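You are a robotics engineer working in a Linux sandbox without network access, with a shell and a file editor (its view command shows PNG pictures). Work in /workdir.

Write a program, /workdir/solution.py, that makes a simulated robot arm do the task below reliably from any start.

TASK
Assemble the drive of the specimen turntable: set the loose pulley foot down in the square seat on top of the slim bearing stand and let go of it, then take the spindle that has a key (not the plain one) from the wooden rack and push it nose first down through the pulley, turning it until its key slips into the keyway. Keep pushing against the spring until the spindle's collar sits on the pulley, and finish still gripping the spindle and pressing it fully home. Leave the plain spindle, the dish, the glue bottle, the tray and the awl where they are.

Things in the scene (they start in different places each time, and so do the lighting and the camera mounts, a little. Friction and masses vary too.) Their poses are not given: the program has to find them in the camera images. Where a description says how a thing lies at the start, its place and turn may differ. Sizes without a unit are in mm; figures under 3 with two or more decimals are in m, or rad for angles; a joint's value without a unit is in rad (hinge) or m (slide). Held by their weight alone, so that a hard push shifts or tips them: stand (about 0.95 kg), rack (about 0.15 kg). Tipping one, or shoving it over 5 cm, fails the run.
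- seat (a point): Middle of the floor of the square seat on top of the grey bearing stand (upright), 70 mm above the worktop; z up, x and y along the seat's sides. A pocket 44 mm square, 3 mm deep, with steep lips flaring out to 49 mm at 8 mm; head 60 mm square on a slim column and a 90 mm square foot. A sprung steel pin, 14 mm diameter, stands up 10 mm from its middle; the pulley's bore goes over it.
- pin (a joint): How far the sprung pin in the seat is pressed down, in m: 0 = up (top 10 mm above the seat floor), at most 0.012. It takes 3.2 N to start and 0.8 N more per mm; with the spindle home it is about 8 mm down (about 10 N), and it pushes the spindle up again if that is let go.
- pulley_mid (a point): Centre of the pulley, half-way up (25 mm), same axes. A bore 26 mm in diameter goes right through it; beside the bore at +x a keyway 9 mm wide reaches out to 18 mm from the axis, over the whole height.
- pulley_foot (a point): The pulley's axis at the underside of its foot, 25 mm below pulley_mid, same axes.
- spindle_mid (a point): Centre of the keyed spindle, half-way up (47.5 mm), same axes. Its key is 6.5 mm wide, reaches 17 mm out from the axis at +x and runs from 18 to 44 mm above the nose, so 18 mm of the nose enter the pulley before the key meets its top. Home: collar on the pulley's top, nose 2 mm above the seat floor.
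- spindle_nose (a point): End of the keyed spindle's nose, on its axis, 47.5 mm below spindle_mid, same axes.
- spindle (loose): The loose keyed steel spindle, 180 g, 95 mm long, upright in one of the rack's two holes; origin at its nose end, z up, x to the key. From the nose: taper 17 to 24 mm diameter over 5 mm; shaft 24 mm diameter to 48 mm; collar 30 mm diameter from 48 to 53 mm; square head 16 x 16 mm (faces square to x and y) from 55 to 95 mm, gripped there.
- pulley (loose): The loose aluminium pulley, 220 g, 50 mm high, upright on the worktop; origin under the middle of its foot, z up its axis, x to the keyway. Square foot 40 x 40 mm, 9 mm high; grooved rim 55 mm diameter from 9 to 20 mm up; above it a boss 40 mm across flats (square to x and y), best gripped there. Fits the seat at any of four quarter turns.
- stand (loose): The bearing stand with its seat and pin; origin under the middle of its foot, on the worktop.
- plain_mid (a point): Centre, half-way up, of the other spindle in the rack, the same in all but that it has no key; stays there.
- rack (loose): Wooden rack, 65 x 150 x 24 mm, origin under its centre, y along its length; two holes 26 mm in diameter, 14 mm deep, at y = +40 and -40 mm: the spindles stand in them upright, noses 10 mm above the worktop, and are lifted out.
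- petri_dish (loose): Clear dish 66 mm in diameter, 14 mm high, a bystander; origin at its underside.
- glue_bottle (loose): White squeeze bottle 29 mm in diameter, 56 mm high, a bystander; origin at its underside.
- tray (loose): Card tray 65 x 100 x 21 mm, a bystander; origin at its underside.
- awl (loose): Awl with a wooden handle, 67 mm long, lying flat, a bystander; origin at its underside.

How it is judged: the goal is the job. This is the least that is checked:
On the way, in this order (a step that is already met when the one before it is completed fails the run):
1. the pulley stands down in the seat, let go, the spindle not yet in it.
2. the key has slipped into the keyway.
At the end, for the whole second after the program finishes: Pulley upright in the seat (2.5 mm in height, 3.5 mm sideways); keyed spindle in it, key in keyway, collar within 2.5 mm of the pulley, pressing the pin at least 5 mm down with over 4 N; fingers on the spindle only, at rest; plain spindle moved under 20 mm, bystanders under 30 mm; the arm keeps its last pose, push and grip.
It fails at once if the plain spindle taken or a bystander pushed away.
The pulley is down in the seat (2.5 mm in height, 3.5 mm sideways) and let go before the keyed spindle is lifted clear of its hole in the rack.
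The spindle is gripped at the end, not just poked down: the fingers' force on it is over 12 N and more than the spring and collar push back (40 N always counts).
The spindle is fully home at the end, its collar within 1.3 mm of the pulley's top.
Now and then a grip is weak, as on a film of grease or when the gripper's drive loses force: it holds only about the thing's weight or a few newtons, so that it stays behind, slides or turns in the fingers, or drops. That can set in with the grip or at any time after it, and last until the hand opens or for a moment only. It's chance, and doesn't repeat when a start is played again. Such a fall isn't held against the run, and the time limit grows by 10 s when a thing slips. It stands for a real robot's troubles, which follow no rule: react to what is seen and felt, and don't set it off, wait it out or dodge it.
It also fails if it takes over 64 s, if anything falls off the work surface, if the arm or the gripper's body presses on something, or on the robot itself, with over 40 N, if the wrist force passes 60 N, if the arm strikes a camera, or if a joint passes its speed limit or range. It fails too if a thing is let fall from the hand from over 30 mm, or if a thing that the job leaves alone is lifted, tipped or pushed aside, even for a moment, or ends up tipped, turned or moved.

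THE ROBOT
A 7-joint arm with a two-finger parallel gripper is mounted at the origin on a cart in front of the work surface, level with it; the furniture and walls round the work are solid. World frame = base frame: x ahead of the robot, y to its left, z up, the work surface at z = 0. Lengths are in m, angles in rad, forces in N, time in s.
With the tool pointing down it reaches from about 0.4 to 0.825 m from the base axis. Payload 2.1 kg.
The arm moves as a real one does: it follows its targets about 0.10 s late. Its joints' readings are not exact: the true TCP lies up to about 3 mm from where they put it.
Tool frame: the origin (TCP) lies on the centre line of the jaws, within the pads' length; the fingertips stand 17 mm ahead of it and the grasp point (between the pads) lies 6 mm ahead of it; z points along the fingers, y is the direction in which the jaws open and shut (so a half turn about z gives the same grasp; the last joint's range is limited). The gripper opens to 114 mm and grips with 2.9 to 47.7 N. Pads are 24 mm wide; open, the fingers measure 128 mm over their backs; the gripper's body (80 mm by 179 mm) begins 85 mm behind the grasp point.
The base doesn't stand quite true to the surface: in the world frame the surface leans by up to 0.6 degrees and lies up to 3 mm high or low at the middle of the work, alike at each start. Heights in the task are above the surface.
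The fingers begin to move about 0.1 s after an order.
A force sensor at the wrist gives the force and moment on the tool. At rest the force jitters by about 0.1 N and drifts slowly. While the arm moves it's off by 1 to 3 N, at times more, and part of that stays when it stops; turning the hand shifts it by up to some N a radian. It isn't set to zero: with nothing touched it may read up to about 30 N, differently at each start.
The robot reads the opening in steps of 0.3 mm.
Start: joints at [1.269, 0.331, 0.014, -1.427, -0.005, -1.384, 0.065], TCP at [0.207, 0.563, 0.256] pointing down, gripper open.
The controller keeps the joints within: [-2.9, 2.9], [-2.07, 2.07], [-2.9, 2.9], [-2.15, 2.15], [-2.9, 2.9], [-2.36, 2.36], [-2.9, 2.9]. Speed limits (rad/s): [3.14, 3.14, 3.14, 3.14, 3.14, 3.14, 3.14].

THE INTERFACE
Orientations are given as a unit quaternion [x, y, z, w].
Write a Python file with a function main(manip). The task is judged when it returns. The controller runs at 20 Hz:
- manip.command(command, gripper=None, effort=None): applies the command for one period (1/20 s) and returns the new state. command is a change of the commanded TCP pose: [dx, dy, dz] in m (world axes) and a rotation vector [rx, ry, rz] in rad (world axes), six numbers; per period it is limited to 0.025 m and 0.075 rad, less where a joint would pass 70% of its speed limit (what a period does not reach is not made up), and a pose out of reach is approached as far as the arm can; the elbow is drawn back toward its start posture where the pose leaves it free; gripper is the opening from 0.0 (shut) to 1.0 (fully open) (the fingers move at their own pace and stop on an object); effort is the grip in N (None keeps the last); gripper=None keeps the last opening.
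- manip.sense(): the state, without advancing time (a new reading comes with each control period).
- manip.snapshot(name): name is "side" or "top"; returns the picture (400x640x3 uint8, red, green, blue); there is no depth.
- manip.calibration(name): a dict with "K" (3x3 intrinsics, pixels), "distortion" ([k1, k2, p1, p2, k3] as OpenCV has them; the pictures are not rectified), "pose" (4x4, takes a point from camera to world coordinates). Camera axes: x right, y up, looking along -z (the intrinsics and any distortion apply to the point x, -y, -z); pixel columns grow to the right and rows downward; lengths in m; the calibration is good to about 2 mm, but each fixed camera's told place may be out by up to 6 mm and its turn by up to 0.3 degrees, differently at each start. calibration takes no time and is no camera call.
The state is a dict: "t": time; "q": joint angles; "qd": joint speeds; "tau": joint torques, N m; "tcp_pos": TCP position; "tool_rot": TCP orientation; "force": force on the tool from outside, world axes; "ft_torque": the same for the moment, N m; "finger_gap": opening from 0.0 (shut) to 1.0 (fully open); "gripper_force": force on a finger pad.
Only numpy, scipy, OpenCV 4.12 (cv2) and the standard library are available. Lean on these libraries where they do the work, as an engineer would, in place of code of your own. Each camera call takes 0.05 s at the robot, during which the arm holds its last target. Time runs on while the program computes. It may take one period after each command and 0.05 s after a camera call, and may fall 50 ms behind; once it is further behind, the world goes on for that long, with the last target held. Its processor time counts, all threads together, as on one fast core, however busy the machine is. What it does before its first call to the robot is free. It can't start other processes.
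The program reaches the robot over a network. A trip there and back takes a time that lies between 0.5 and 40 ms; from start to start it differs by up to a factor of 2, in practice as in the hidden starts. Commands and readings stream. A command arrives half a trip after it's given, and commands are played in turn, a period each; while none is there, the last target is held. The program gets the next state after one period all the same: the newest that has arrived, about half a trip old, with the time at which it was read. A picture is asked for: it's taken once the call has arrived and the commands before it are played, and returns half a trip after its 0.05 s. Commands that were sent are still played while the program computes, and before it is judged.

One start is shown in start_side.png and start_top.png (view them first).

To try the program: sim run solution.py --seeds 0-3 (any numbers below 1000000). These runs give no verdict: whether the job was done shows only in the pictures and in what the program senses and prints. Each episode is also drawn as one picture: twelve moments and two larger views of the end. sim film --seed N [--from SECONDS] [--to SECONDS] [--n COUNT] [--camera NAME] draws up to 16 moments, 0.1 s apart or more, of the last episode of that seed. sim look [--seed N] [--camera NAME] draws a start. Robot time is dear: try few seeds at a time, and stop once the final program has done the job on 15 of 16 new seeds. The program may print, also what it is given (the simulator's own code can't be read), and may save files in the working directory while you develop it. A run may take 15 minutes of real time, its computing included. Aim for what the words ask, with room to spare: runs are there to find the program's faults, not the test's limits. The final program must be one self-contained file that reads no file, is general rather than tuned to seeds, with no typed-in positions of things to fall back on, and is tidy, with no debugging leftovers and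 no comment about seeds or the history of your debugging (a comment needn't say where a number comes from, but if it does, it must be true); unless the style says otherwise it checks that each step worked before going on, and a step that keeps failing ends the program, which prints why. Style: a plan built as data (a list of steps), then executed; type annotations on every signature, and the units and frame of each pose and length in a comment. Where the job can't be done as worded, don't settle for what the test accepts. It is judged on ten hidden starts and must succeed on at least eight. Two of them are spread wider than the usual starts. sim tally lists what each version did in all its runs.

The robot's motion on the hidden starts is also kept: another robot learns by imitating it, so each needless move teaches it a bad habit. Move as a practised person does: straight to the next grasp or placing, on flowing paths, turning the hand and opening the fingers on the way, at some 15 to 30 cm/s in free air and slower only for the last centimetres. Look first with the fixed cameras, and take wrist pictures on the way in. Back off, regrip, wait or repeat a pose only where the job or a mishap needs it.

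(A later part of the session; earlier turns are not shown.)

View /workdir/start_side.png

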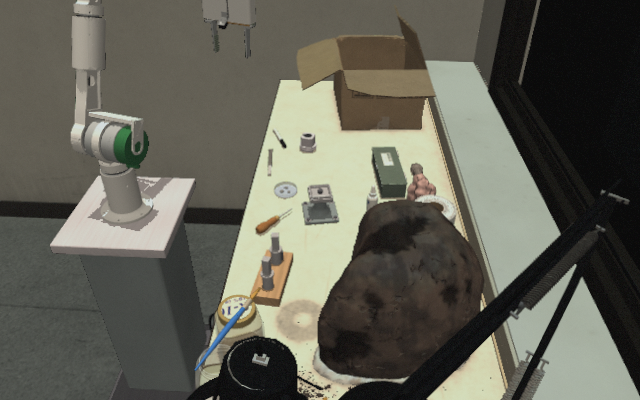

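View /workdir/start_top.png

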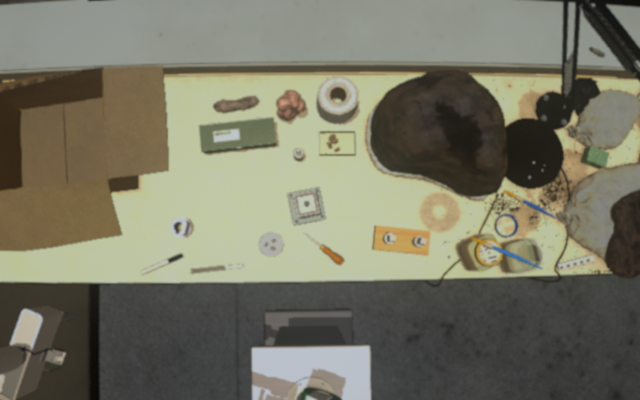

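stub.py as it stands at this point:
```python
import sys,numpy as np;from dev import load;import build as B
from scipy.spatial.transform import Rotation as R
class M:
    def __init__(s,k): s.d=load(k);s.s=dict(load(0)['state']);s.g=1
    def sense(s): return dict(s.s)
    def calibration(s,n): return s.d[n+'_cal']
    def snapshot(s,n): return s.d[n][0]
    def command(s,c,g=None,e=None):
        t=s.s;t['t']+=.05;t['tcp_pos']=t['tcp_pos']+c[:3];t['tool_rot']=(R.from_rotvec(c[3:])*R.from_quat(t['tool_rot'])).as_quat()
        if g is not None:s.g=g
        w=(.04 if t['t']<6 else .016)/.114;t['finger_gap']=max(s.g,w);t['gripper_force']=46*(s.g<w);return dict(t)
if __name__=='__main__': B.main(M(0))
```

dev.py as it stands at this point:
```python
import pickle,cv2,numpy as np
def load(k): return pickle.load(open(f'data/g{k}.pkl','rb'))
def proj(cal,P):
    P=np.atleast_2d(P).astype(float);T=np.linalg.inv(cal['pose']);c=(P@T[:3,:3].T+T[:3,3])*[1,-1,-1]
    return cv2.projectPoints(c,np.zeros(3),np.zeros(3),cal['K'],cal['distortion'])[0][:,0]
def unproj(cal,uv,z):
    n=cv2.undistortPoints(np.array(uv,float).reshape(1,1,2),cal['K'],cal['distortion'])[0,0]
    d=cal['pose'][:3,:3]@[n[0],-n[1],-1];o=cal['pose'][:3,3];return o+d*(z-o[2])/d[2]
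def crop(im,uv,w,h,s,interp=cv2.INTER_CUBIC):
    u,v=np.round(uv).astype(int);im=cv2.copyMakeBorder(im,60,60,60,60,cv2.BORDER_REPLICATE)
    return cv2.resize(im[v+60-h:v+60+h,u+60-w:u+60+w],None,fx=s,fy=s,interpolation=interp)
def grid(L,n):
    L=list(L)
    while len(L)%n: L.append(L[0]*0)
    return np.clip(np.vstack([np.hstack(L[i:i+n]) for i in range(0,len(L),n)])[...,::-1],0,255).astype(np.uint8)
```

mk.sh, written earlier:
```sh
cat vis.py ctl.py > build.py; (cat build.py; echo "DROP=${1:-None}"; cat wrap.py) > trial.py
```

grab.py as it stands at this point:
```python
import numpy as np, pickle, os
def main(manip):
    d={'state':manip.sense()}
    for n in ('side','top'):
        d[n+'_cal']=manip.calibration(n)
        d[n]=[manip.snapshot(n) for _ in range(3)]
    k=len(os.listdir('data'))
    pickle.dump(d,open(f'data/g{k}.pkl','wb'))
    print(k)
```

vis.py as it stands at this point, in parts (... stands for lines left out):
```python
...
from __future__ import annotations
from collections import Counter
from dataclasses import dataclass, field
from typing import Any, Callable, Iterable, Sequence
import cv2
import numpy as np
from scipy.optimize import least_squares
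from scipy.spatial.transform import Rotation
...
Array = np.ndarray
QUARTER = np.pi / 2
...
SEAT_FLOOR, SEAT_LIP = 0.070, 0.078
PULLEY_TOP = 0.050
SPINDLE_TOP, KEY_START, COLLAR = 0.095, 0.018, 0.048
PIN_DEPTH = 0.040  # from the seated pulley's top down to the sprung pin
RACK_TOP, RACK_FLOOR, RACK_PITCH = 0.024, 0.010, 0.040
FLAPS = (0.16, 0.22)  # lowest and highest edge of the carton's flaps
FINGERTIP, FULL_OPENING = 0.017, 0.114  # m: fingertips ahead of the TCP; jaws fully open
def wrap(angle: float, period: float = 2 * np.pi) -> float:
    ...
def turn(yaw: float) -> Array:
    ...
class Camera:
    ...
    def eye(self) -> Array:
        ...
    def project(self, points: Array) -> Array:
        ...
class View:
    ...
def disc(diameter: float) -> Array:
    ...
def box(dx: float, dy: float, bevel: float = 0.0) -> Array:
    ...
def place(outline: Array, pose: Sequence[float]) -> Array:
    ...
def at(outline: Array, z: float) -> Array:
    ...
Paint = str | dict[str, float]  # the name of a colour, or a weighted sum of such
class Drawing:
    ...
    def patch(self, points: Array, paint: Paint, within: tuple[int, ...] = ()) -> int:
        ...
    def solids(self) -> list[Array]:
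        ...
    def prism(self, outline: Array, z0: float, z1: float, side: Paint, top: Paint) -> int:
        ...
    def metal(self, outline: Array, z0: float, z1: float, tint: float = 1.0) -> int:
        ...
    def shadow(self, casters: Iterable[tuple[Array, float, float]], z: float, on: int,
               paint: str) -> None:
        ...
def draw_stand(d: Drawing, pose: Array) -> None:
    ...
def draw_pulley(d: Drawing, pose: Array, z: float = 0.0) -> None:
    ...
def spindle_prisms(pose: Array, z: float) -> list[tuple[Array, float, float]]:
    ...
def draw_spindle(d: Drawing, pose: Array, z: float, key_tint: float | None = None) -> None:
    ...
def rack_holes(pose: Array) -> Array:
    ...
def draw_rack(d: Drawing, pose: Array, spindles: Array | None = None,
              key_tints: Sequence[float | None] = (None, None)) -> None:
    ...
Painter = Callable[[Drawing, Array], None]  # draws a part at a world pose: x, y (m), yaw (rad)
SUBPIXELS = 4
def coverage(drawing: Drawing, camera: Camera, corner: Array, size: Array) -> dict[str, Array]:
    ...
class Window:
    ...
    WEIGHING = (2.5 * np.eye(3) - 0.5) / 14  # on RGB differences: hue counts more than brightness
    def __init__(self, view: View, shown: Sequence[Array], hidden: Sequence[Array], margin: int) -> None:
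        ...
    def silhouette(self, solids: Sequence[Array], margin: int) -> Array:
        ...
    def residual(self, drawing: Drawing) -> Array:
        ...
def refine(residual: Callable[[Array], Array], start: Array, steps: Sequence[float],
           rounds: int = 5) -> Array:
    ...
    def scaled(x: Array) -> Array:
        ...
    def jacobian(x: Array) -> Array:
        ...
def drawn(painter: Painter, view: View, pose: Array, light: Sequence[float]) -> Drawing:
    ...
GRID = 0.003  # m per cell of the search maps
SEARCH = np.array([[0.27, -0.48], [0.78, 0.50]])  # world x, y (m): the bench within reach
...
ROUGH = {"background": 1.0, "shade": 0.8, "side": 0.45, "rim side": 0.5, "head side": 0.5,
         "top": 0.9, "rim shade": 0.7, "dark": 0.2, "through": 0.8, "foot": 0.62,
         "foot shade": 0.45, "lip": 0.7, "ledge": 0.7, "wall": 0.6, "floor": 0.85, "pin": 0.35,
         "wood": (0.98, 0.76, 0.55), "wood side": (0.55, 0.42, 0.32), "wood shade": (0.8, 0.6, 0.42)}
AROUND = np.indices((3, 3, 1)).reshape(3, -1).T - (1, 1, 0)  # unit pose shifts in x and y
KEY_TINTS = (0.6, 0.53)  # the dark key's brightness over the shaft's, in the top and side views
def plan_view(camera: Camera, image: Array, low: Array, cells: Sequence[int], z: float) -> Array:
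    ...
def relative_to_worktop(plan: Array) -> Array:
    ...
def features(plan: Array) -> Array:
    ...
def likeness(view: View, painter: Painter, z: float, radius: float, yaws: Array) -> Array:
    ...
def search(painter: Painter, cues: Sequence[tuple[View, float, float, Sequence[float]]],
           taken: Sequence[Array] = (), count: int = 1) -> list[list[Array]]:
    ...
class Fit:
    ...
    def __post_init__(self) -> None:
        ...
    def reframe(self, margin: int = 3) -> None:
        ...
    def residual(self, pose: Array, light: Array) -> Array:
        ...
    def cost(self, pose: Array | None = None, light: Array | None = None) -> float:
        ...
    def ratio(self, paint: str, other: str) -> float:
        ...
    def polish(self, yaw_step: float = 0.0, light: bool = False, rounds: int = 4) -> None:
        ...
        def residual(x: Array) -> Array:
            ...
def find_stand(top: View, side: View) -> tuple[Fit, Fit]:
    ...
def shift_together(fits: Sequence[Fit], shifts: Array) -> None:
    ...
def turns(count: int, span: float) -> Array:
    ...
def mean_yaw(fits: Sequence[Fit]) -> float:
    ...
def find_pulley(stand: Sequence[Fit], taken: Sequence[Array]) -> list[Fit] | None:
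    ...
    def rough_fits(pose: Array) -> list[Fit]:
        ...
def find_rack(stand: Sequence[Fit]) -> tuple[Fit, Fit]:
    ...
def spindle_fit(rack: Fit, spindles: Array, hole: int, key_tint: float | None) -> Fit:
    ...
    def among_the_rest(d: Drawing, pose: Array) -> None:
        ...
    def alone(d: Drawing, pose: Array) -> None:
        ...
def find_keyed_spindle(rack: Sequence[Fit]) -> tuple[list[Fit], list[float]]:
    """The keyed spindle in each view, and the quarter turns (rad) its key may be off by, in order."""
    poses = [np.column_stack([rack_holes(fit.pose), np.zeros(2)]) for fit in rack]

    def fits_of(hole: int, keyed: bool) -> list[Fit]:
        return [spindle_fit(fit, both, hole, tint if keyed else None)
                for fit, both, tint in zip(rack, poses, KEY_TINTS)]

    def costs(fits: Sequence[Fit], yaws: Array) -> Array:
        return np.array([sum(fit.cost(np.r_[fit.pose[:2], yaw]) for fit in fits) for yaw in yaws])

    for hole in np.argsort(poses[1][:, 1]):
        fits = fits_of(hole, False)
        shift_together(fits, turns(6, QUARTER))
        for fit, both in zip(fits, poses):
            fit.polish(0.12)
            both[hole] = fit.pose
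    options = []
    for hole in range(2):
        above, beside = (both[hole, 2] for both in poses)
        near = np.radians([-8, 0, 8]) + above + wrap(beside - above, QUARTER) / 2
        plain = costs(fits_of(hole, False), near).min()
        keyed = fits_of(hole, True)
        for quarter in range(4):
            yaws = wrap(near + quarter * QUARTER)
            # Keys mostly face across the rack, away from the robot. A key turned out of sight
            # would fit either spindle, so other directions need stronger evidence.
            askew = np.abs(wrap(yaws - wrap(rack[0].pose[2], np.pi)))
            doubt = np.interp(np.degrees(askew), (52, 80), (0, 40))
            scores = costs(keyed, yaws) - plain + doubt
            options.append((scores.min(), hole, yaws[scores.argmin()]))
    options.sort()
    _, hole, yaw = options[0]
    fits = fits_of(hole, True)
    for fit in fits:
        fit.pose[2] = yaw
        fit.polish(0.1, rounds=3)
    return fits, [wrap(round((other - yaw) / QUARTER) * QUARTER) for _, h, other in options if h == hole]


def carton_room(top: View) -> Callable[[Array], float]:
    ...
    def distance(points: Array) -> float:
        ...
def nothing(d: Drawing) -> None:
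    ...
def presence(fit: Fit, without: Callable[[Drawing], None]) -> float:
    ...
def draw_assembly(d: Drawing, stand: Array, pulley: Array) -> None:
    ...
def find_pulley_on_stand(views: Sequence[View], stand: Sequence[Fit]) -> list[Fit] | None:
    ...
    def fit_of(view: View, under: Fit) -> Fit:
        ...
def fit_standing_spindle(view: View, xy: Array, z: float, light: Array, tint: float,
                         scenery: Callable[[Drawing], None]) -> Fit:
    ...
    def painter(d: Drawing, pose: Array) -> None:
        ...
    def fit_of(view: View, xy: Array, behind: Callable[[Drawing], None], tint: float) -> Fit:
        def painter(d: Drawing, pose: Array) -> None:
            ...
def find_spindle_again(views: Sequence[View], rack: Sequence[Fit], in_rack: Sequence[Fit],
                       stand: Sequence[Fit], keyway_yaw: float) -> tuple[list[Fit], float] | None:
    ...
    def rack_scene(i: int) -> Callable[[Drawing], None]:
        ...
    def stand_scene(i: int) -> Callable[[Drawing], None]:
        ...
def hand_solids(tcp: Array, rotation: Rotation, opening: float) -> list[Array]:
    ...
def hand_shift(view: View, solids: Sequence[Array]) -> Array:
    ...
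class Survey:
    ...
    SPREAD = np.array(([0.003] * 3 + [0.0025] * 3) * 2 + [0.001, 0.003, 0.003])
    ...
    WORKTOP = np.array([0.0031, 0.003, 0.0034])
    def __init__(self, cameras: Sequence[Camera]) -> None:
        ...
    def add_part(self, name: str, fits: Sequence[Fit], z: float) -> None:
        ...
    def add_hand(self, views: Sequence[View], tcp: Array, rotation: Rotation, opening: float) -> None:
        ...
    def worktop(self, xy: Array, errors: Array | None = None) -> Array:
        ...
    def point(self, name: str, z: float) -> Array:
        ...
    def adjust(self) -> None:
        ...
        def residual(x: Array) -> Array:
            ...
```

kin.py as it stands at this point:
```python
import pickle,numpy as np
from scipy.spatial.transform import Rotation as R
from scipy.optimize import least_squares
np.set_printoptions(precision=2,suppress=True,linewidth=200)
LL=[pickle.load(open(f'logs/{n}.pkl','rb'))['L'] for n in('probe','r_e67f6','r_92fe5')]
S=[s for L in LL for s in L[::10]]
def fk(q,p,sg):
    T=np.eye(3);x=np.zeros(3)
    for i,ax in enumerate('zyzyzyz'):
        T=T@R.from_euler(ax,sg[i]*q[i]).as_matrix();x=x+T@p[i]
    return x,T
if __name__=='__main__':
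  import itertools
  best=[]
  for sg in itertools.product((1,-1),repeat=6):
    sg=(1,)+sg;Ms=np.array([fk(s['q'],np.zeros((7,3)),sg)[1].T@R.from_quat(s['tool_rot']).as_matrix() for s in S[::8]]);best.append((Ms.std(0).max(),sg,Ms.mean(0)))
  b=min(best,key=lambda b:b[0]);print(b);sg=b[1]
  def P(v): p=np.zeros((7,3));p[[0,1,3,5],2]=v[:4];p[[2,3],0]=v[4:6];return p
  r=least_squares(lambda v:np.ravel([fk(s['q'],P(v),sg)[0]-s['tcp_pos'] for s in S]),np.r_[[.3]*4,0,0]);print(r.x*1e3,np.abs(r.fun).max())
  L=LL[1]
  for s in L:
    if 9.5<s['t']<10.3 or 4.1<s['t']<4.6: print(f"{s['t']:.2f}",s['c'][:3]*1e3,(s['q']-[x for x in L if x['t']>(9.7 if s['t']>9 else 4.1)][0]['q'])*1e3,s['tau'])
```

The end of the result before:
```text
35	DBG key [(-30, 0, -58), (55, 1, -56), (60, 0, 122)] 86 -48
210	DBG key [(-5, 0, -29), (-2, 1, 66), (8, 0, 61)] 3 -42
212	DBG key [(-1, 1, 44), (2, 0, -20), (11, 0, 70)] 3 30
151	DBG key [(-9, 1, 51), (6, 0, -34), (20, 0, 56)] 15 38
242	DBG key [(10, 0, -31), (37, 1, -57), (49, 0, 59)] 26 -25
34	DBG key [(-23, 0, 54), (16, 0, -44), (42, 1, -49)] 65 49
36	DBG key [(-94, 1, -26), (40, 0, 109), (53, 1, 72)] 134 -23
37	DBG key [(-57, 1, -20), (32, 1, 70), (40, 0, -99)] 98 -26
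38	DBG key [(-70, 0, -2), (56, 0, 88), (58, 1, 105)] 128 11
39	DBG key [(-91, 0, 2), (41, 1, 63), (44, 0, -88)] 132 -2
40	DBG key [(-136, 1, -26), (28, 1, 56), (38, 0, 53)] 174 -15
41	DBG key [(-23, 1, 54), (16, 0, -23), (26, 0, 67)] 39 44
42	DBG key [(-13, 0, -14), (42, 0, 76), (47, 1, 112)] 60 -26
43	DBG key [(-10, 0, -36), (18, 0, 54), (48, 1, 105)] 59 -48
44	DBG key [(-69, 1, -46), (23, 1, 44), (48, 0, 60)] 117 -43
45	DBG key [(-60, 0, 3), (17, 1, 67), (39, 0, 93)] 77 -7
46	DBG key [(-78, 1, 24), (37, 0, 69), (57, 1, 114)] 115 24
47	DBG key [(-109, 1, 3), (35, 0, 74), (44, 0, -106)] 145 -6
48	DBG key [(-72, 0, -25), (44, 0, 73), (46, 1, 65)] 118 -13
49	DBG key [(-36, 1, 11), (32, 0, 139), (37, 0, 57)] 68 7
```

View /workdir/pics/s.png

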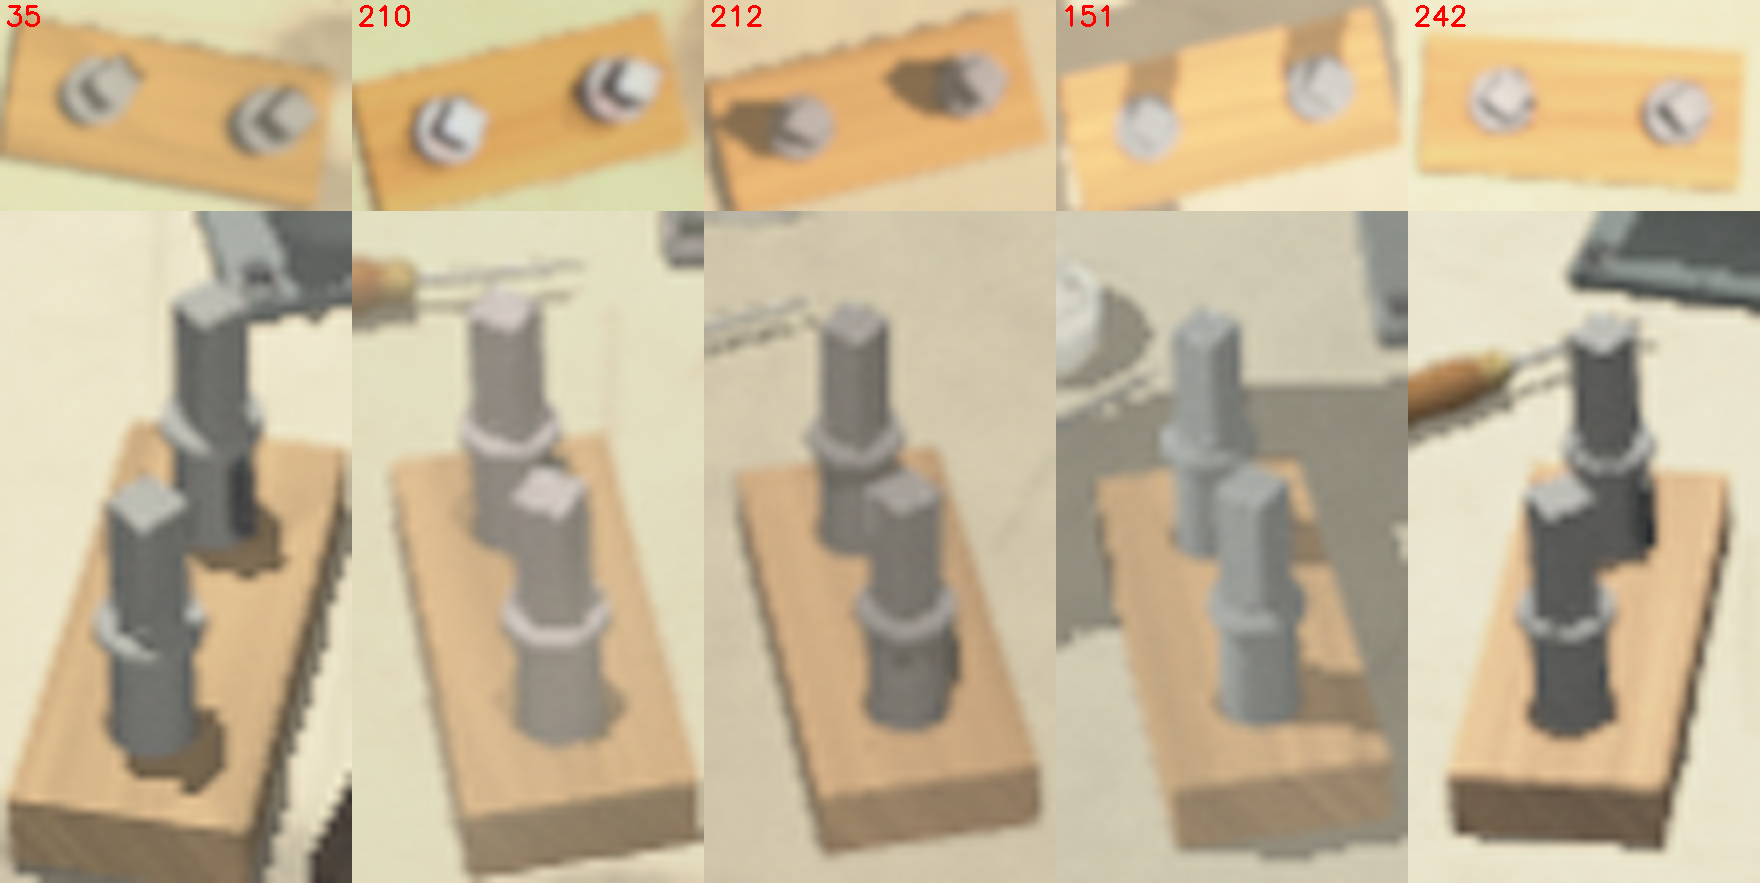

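```bash
cd /workdir && export OMP_NUM_THREADS=1; sed "s/k=len(os.listdir('data'))/k=1035/; s/range(3)/range(8)/; s/('side','top')/('top','side')/" grab.py > grab2.py; sim run grab2.py --seeds 35 | head -1; cat > t26.py <<'E'
import stub,build as B,sys
from dev import *
np.set_printoptions(precision=1,suppress=True,linewidth=200)
for k,n in((1035,8),(35,1)):
  for i in range(n):
    m=stub.M(k);m.snapshot=lambda n:m.d[n][i];j=B.Job(m);j.find_parts()
    for fs in(j.stand,j.rack,j.spindle):print('   ',*[f.pose*(1e3,1e3,57.3) for f in fs],*[f.light*10 for f in fs])
E
python t26.py | grep -v pulley
```

```text
seed 35: ran (2.16 s)
DBG key [(29, 1, -55), (39, 0, -23), (51, 1, 125)] 10 -45
    [551.3 -64.5  15.4] [549.9 -68.   14.7] [-6.1  0.2] [-8.6 -0.1]
    [ 510.6 -266.6   -9.9] [ 509.8 -269.7   -9.9] [-6.1  0.2] [-6.3  0.3]
    [ 503.9 -306.3  -48.1] [ 503.4 -309.3  -54.5] [-6.1  0.2] [-6.3  0.3]
DBG key [(27, 1, -55), (37, 1, 125), (42, 0, -23)] 15 -45
    [551.2 -64.2  15.4] [550.  -67.9  14.6] [-5.4  0.4] [-8.6 -0. ]
    [ 510.5 -266.7   -9.9] [ 509.7 -270.    -9.9] [-6.7 -0.6] [-6.8 -0.4]
    [ 504.3 -306.3  -53.4] [ 503.5 -309.3  -55. ] [-6.7 -0.6] [-6.8 -0.4]
DBG key [(-27, 0, -42), (24, 1, -53), (46, 1, 127)] 51 -32
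    [551.3 -64.4  15.3] [549.9 -67.9  14.5] [-5.4  0.6] [-8.6 -0.1]
    [ 510.6 -266.6   -9.9] [ 509.8 -269.6   -9.9] [-5.4  0.6] [-5.6  0.9]
    [ 517.3 -226.8  -45.9] [ 516.9 -230.7  -49.6] [-5.4  0.6] [-5.6  0.9]
DBG key [(-53, 0, -54), (30, 1, -45), (39, 0, 118)] 82 -44
    [551.3 -64.3  15.4] [549.9 -68.   14.5] [-5.4  0.6] [-8.6 -0.1]
    [ 510.5 -266.7   -9.9] [ 509.8 -269.8   -9.9] [-6.6  0.4] [-6.8  0.5]
    [ 517.2 -227.2  -47.2] [ 517.2 -230.4  -51.7] [-6.6  0.4] [-6.8  0.5]
DBG key [(-52, 0, -54), (22, 1, -45), (43, 0, 126)] 73 -45
    [551.3 -64.3  15.4] [549.9 -68.1  14.5] [-6.9  0.1] [-9.1 -0.4]
    [ 510.6 -266.5   -9.9] [ 509.7 -270.    -9.9] [-6.9  0.1] [-6.7  0. ]
    [ 517.2 -227.2  -49.4] [ 517.1 -230.8  -52.2] [-6.9  0.1] [-6.7  0. ]
DBG key [(22, 1, -45), (48, 1, 127), (50, 0, -17)] 29 -35
    [551.2 -64.4  15.4] [549.9 -67.9  14.8] [-5.2  0.6] [-8.6 -0.1]
    [ 510.6 -266.6   -9.9] [ 509.7 -269.7   -9.9] [-5.2  0.6] [-5.4  0.9]
    [ 503.9 -306.   -45.2] [ 503.7 -309.2  -45.7] [-5.2  0.6] [-5.4  0.9]
DBG key [(-41, 0, -55), (27, 1, -56), (36, 0, 117)] 67 -45
    [551.2 -64.3  15.4] [549.9 -67.9  14.4] [-5.2  0.5] [-8.6 -0.1]
    [ 510.5 -266.7   -9.9] [ 509.8 -269.9   -9.9] [-7.1 -0.4] [-6.7 -0.1]
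    [ 517.3 -227.2  -50.5] [ 517.  -230.7  -54.2] [-7.1 -0.4] [-6.7 -0.1]
DBG key [(-51, 0, -52), (29, 1, -45), (41, 0, 120)] 80 -42
    [551.2 -64.3  15.4] [549.9 -68.   14.5] [-5.3  0.5] [-8.6 -0.1]
    [ 510.7 -266.5   -9.7] [ 509.9 -269.9   -9.7] [-6.3  0.3] [-6.5  0.4]
    [ 517.4 -226.9  -46.6] [ 517.2 -230.4  -51.2] [-6.3  0.3] [-6.5  0.4]
DBG key [(-30, 0, -58), (55, 1, -56), (60, 0, 122)] 86 -48
    [552.5 -63.1  15.1] [551.  -59.3  15.4] [ 1.8 -1.6] [ 1.5 -1.9]
    [ 511.7 -264.8   -9.9] [ 510.4 -262.1   -9.9] [ 1.5 -2.2] [ 1.4 -2. ]
    [ 518.  -225.   -57.2] [ 517.5 -222.2  -56.2] [ 1.5 -2.2] [ 1.4 -2. ]
```

```bash
cd /workdir && export OMP_NUM_THREADS=1; cp vis.py vis3.py; cat > t27.py <<'E'
import stub,build as B,io,contextlib,numpy as np,sys,pickle,glob,time
from multiprocessing import Pool
def one(a):
    k,i=a;o=io.StringIO();m=stub.M(k)
    def snap(n):
        im=m.d[n][i%len(m.d[n])]
        return im if i<len(m.d[n]) else (im+np.random.default_rng(i).normal(0,1.5,im.shape)).clip(0,255)
    m.snapshot=snap;t=time.process_time()
    with contextlib.redirect_stdout(o):
        j=B.Job(m)
        try: j.find_parts()
        except B.Mishap: return k,i,-1,-1,0,'mishap',0,0
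    l=[x for x in o.getvalue().split('\n') if 'key' in x][0].split()
    return k,i,int(l[-2]),int(l[3].strip(',')),round(np.degrees(j.key_yaw)),' '.join(l[2:-2]),time.process_time()-t,round(np.degrees(j.spindle[0].pose[2]-j.spindle[1].pose[2]))
K=list(range(26))+[30]+list(range(34,50))+list(range(100,280))
r=Pool(4).map(one,[(k,i) for k in K for i in range(3)]+[(1035,i) for i in range(8)])
pickle.dump(r,open(sys.argv[1],'wb'))
print('margins<10,20,30',[sum(x[2]<m for x in r) for m in(10,20,30)],'of',len(r),'median',np.median([x[2] for x in r]),'time',np.median([x[6] for x in r]))
sp=[]
for k in K+[1035]:
    q=[x for x in r if x[0]==k];sp.append(np.ptp([x[4] for x in q]))
    if len({x[3] for x in q})>1 or sp[-1]>14 or min(x[2] for x in q)<22: print(k,[x[2:5] for x in q])
print('yaw spread',np.percentile(sp,[50,90,97]))
E
sh mk.sh; python t27.py logs/m0.pkl
python - <<'E'
s=open('vis.py').read()
a='near = np.radians([-8, 0, 8]) + above'
assert a in s
s=s.replace(a,'near = turns(8, QUARTER)[:, 2] + above')
open('vis.py','w').write(s)
E
sh mk.sh; python t27.py logs/m1.pkl
```

```text
margins<10,20,30 [5, 11, 15] of 677 median 103.0 time 1.1547495730000001
151 [(15, 1, 52), (14, 1, 55), (11, 1, 53)]
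210 [(3, 0, -28), (5, 0, -27), (5, 0, -26)]
212 [(3, 1, 43), (10, 1, 45), (9, 1, 45)]
1035 [(10, 1, -51), (15, 1, -54), (51, 0, -48), (82, 0, -49), (73, 0, -51), (29, 1, -45), (67, 0, -52), (80, 0, -49)]
yaw spread [1. 5. 7.]
margins<10,20,30 [6, 9, 13] of 677 median 102.0 time 1.305375325
151 [(15, 1, 52), (11, 1, 55), (4, 1, 52)]
205 [(43, 0, -35), (43, 0, 45), (43, 0, 45)]
210 [(8, 0, -33), (5, 0, -27), (5, 0, -26)]
212 [(1, 0, -25), (10, 1, 45), (6, 1, 45)]
yaw spread [1. 5. 8.]
```

```bash
cd /workdir && python - <<'E'
s=open('vis.py').read()
old=s[s.index("        above, beside = (both[hole, 2]"):s.index("        plain = costs(")]
new='''        # An undrawn key can pull the fitted yaw well off, so the whole turn is searched.
        above, beside = (both[hole, 2] for both in poses)
        tried = turns(8, QUARTER)[:, 2] + above + wrap(beside - above, QUARTER) / 2
'''
s=s.replace(old,new).replace("fits_of(hole, False), near)","fits_of(hole, False), tried)").replace("wrap(near + quarter * QUARTER)","wrap(tried + quarter * QUARTER)")
open('vis.py','w').write(s)
E
sed -n '/^def find_keyed_spindle/,/^def carton_room/p' vis.py
```

```text
def find_keyed_spindle(rack: Sequence[Fit]) -> tuple[list[Fit], list[float]]:
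    """The keyed spindle in each view, and the quarter turns (rad) its key may be off by, in order."""
    poses = [np.column_stack([rack_holes(fit.pose), np.zeros(2)]) for fit in rack]

    def fits_of(hole: int, keyed: bool) -> list[Fit]:
        return [spindle_fit(fit, both, hole, tint if keyed else None)
                for fit, both, tint in zip(rack, poses, KEY_TINTS)]

    def costs(fits: Sequence[Fit], yaws: Array) -> Array:
        return np.array([sum(fit.cost(np.r_[fit.pose[:2], yaw]) for fit in fits) for yaw in yaws])

    for hole in np.argsort(poses[1][:, 1]):
        fits = fits_of(hole, False)
        shift_together(fits, turns(6, QUARTER))
        for fit, both in zip(fits, poses):
            fit.polish(0.12)
            both[hole] = fit.pose
    options = []
    for hole in range(2):
        # An undrawn key can pull the fitted yaw well off, so the whole turn is searched.
        above, beside = (both[hole, 2] for both in poses)
        tried = turns(8, QUARTER)[:, 2] + above + wrap(beside - above, QUARTER) / 2
        plain = costs(fits_of(hole, False), tried).min()
        keyed = fits_of(hole, True)
        for quarter in range(4):
            yaws = wrap(tried + quarter * QUARTER)
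            # Keys mostly face across the rack, away from the robot. A key turned out of sight
            # would fit either spindle, so other directions need stronger evidence.
            askew = np.abs(wrap(yaws - wrap(rack[0].pose[2], np.pi)))
            doubt = np.interp(np.degrees(askew), (52, 80), (0, 40))
            scores = costs(keyed, yaws) - plain + doubt
            options.append((scores.min(), hole, yaws[scores.argmin()]))
    options.sort()
    print('DBG key',[(round(a),b,round(c*57.3)) for a,b,c in options[:3]],round(min(a for a,b,c in options if b!=options[0][1])-options[0][0]),round(57.3*(options[0][2]-wrap(rack[0].pose[2], np.pi))))
    _, hole, yaw = options[0]
    fits = fits_of(hole, True)
    for fit in fits:
        fit.pose[2] = yaw
        fit.polish(0.1, rounds=3)
    return fits, [wrap(round((other - yaw) / QUARTER) * QUARTER) for _, h, other in options if h == hole]


def carton_room(top: View) -> Callable[[Array], float]:
```

```bash
cd /workdir && export OMP_NUM_THREADS=1; python - <<'E'
s=open('vis.py').read()
a=s.index("    options = []\n    for hole in range(2):");b=s.index("def carton_room")
s=s[:a]+'''    options = []
    for hole in range(2):
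        # An undrawn key can pull the fitted yaw well off, so the whole turn is searched.
        above, beside = (both[hole, 2] for both in poses)
        yaws = wrap(turns(32, 2 * np.pi)[:, 2] + above + wrap(beside - above, QUARTER) / 2)
        # Keys mostly face across the rack, away from the robot. A key turned out of sight
        # would fit either spindle, so other directions need stronger evidence.
        askew = np.abs(wrap(yaws - wrap(rack[0].pose[2], np.pi)))
        doubt = np.interp(np.degrees(askew), (52, 80), (0, 40))
        scores = costs(fits_of(hole, True), yaws) - costs(fits_of(hole, False), yaws[:8]).min() + doubt
        best = scores.argmin()
        options.append((scores[best], hole, yaws[best], np.argsort(np.roll(scores, -best)[::8])))
    print('DBG key',[(round(a),b,round(c*57.3)) for a,b,c,_ in sorted(options)],round(abs(options[0][0]-options[1][0])),0)
    _, hole, yaw, quarters = min(options)
    fits = fits_of(hole, True)
    for fit in fits:
        fit.pose[2] = yaw
        fit.polish(0.1, rounds=3)
    return fits, [wrap(quarter * QUARTER) for quarter in quarters]


'''+s[b:]
open('vis.py','w').write(s)
E
sh mk.sh; python t27.py logs/m2.pkl; python -c "
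import pickle
a,b=(pickle.load(open(f'logs/{n}.pkl','rb')) for n in('m0','m2'));print([(x[:5],y[2:5]) for x,y in zip(a,b) if x[3]!=y[3] or abs(x[4]-y[4])>12])"
grep -v 'print(.DBG' build.py > solution.py; awk 'length>108' solution.py; python -m pyflakes solution.py; grep -c DBG solution.py; sim run solution.py --seeds 50-55 2>&1 | grep -v drawn; sim tally | tail -1
```

```text
margins<10,20,30 [6, 9, 13] of 677 median 102.0 time 1.2010614120000014
151 [(15, 1, 52), (11, 1, 55), (4, 1, 52)]
205 [(43, 0, -35), (43, 0, 45), (43, 0, 45)]
210 [(8, 0, -33), (5, 0, -27), (5, 0, -26)]
212 [(1, 0, -25), (10, 1, 45), (6, 1, 45)]
yaw spread [1. 5. 8.]
[((205, 0, 35, 0, 47), (43, 0, -35)), ((212, 0, 3, 1, 43), (1, 0, -25)), ((1035, 0, 10, 1, -51), (75, 0, -50)), ((1035, 1, 15, 1, -54), (80, 0, -50)), ((1035, 5, 29, 1, -45), (59, 0, -51))]
0
seed 50: ran (17.43 s, 1.17 s of it while the program computed)
  peaks (forces smoothed over 0.04 s; joint_speed as a share of its limit): {'wrist_N': 13.35, 'joint_speed': 0.44}
  printed:
    The spring gave 8.0 mm up to the stop; pushing with 15 N, gripping with 46 N.
    Done: the spindle is held fully home.
seed 51: ran (17.43 s, 1.16 s of it while the program computed)
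  peaks (forces smoothed over 0.04 s; joint_speed as a share of its limit): {'wrist_N': 13.14, 'joint_speed': 0.56}
  printed:
    The spring gave 7.7 mm up to the stop; pushing with 14 N, gripping with 46 N.
    Done: the spindle is held fully home.
seed 52: ran (16.53 s, 1.11 s of it while the program computed)
  peaks (forces smoothed over 0.04 s; joint_speed as a share of its limit): {'wrist_N': 13.53, 'joint_speed': 0.29}
  printed:
    The spring gave 7.6 mm up to the stop; pushing with 15 N, gripping with 46 N.
    Done: the spindle is held fully home.
seed 53: ran (19.52 s, 1.13 s of it while the program computed)
  peaks (forces smoothed over 0.04 s; joint_speed as a share of its limit): {'wrist_N': 15.19, 'joint_speed': 0.31}
  printed:
    8.0 s, seat the pulley: the pulley rests on the seat's lip.
    The spring gave 7.9 mm up to the stop; pushing with 14 N, gripping with 46 N.
    Done: the spindle is held fully home.
seed 54: ran (16.25 s, 1.12 s of it while the program computed)
  peaks (forces smoothed over 0.04 s; joint_speed as a share of its limit): {'wrist_N': 14.04, 'joint_speed': 0.28}
  printed:
    The spring gave 7.9 mm up to the stop; pushing with 15 N, gripping with 46 N.
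    Done: the spindle is held fully home.
seed 55: ran (18.52 s, 1.15 s of it while the program computed)
  peaks (forces smoothed over 0.04 s; joint_speed as a share of its limit): {'wrist_N': 15.46, 'joint_speed': 0.4}
  printed:
    The spring gave 7.9 mm up to the stop; pushing with 15 N, gripping with 46 N.
    Done: the spindle is held fully home.
6 run
version 21, solution.py as it stands: 6 runs, on seeds 50-55; peak wrist force 16 N, highest fall 0 mm, largest shift of a thing to be left alone 2 mm
```

```bash
cd /workdir && sim run solution.py --seeds 56-60 2>&1 | grep -v drawn; sim tally | tail -1
```

```text
seed 56: ran (16.7 s, 1.23 s of it while the program computed)
  peaks (forces smoothed over 0.04 s; joint_speed as a share of its limit): {'wrist_N': 17.23, 'joint_speed': 0.54}
  printed:
    The spring gave 7.8 mm up to the stop; pushing with 15 N, gripping with 46 N.
    Done: the spindle is held fully home.
seed 57: ran (19.37 s, 1.15 s of it while the program computed)
  peaks (forces smoothed over 0.04 s; joint_speed as a share of its limit): {'wrist_N': 15.16, 'joint_speed': 0.39}
  printed:
    5.1 s, carry the pulley: the grip on the pulley weakened.
    The spring gave 7.7 mm up to the stop; pushing with 15 N, gripping with 46 N.
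    Done: the spindle is held fully home.
seed 58: ran (16.95 s, 1.32 s of it while the program computed)
  peaks (forces smoothed over 0.04 s; joint_speed as a share of its limit): {'wrist_N': 13.37, 'joint_speed': 0.26}
  printed:
    The spring gave 7.7 mm up to the stop; pushing with 15 N, gripping with 46 N.
    Done: the spindle is held fully home.
seed 59: ran (17.22 s, 1.11 s of it while the program computed)
  peaks (forces smoothed over 0.04 s; joint_speed as a share of its limit): {'wrist_N': 13.32, 'joint_speed': 0.51}
  printed:
    The spring gave 7.8 mm up to the stop; pushing with 15 N, gripping with 46 N.
    Done: the spindle is held fully home.
seed 60: ran (17.72 s, 1.16 s of it while the program computed)
  peaks (forces smoothed over 0.04 s; joint_speed as a share of its limit): {'wrist_N': 15.23, 'joint_speed': 0.54}
  printed:
    The spring gave 7.6 mm up to the stop; pushing with 16 N, gripping with 46 N.
    Done: the spindle is held fully home.
5 run
version 21, solution.py as it stands: 11 runs, on seeds 50-60; peak wrist force 17 N, highest fall 0 mm, largest shift of a thing to be left alone 2 mm
```

```bash
cd /workdir && sim run solution.py --seeds 61-65 2>&1 | grep -v drawn; sim tally | tail -1; python - <<'E'
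import cv2,glob,os,numpy as np,ast
A=[]
for s in range(50,66):
    f=max(glob.glob(f'/workdir/pics/film_*_{s}.png'),key=os.path.getmtime);im=cv2.imread(f)
    a=cv2.resize(im[675+110:675+350,600+200:600+360],None,fx=1.9,fy=1.9,interpolation=cv2.INTER_CUBIC);cv2.putText(a,str(s),(5,25),0,.9,(0,0,255),2);A.append(a)
A+=[A[0]*0]*2
cv2.imwrite('/workdir/pics/e0.png',np.vstack([np.hstack(A[k:k+6]) for k in(0,6,12)]))
for n in ast.walk(ast.parse(open('/workdir/solution.py').read())):
    if isinstance(n,ast.FunctionDef) and (n.returns is None or any(a.annotation is None and a.arg!='self' for a in n.args.args)): print('unannotated',n.name)
E
grep -n 'open(\|import\|print(' solution.py; wc -l solution.py
```

View /workdir/pics/e0.png

```text
seed 61: ran (19.54 s, 1.12 s of it while the program computed)
  peaks (forces smoothed over 0.04 s; joint_speed as a share of its limit): {'wrist_N': 14.48, 'joint_speed': 0.35}
  printed:
    The spring gave 7.5 mm up to the stop; pushing with 13 N, gripping with 46 N.
    Done: the spindle is held fully home.
seed 62: ran (18.39 s, 1.17 s of it while the program computed)
  peaks (forces smoothed over 0.04 s; joint_speed as a share of its limit): {'wrist_N': 15.34, 'joint_speed': 0.33}
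  printed:
    The spring gave 8.1 mm up to the stop; pushing with 16 N, gripping with 46 N.
    Done: the spindle is held fully home.
seed 63: ran (18.42 s, 1.2 s of it while the program computed)
  peaks (forces smoothed over 0.04 s; joint_speed as a share of its limit): {'wrist_N': 13.24, 'joint_speed': 0.29}
  printed:
    10.9 s, carry the spindle: the grip on the spindle weakened.
    The spring gave 7.7 mm up to the stop; pushing with 14 N, gripping with 46 N.
    Done: the spindle is held fully home.
seed 64: ran (17.71 s, 1.14 s of it while the program computed)
  peaks (forces smoothed over 0.04 s; joint_speed as a share of its limit): {'wrist_N': 13.34, 'joint_speed': 0.31}
  printed:
    The spring gave 7.9 mm up to the stop; pushing with 15 N, gripping with 46 N.
    Done: the spindle is held fully home.
seed 65: ran (17.37 s, 1.14 s of it while the program computed)
  peaks (forces smoothed over 0.04 s; joint_speed as a share of its limit): {'wrist_N': 13.38, 'joint_speed': 0.46}
  printed:
    The spring gave 8.1 mm up to the stop; pushing with 15 N, gripping with 46 N.
    Done: the spindle is held fully home.
5 run
version 21, solution.py as it stands: 16 runs, on seeds 50-65; peak wrist force 17 N, highest fall 0 mm, largest shift of a thing to be left alone 2 mm
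11:from __future__ import annotations
13:from collections import Counter
14:from dataclasses import dataclass, field
15:from typing import Any, Callable, Iterable, Sequence
17:import cv2
18:import numpy as np
19:from scipy.optimize import least_squares
20:from scipy.spatial.transform import Rotation
1349:        print(f"The spring gave {sank * 1000:.1f} mm up to the stop; pushing with {arm.force[2]:.0f} N, "
1498:            print(f"Giving up: '{name}' was tried {TRIES} times.")
1503:            print(f"{manip.sense()['t']:.1f} s, {name}: {mishap}.")
1505:                print("Giving up: there is no remedy for that.")
1508:    print("Done: the spindle is held fully home.")
1508 solution.py
```

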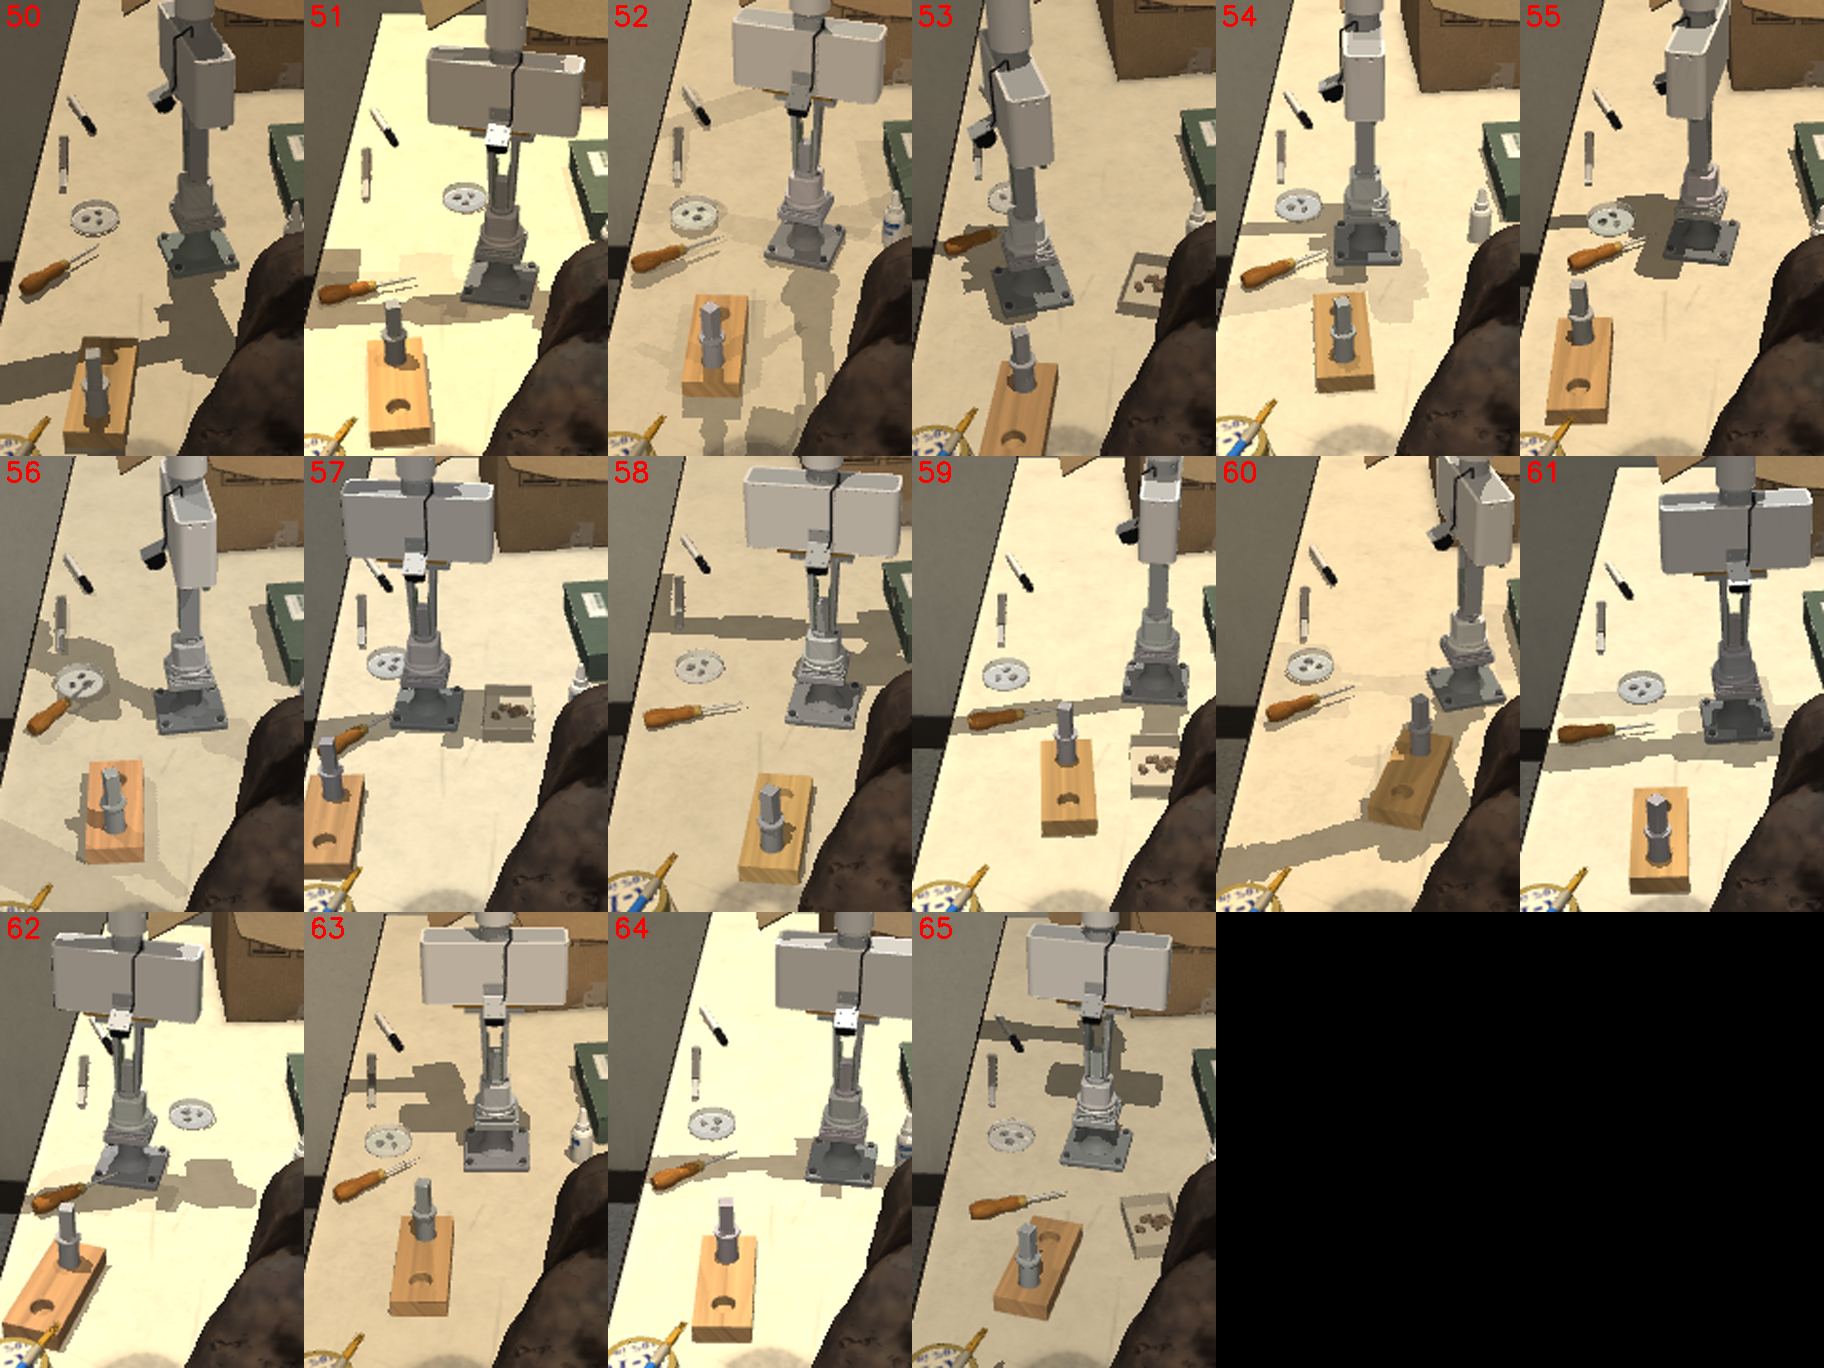

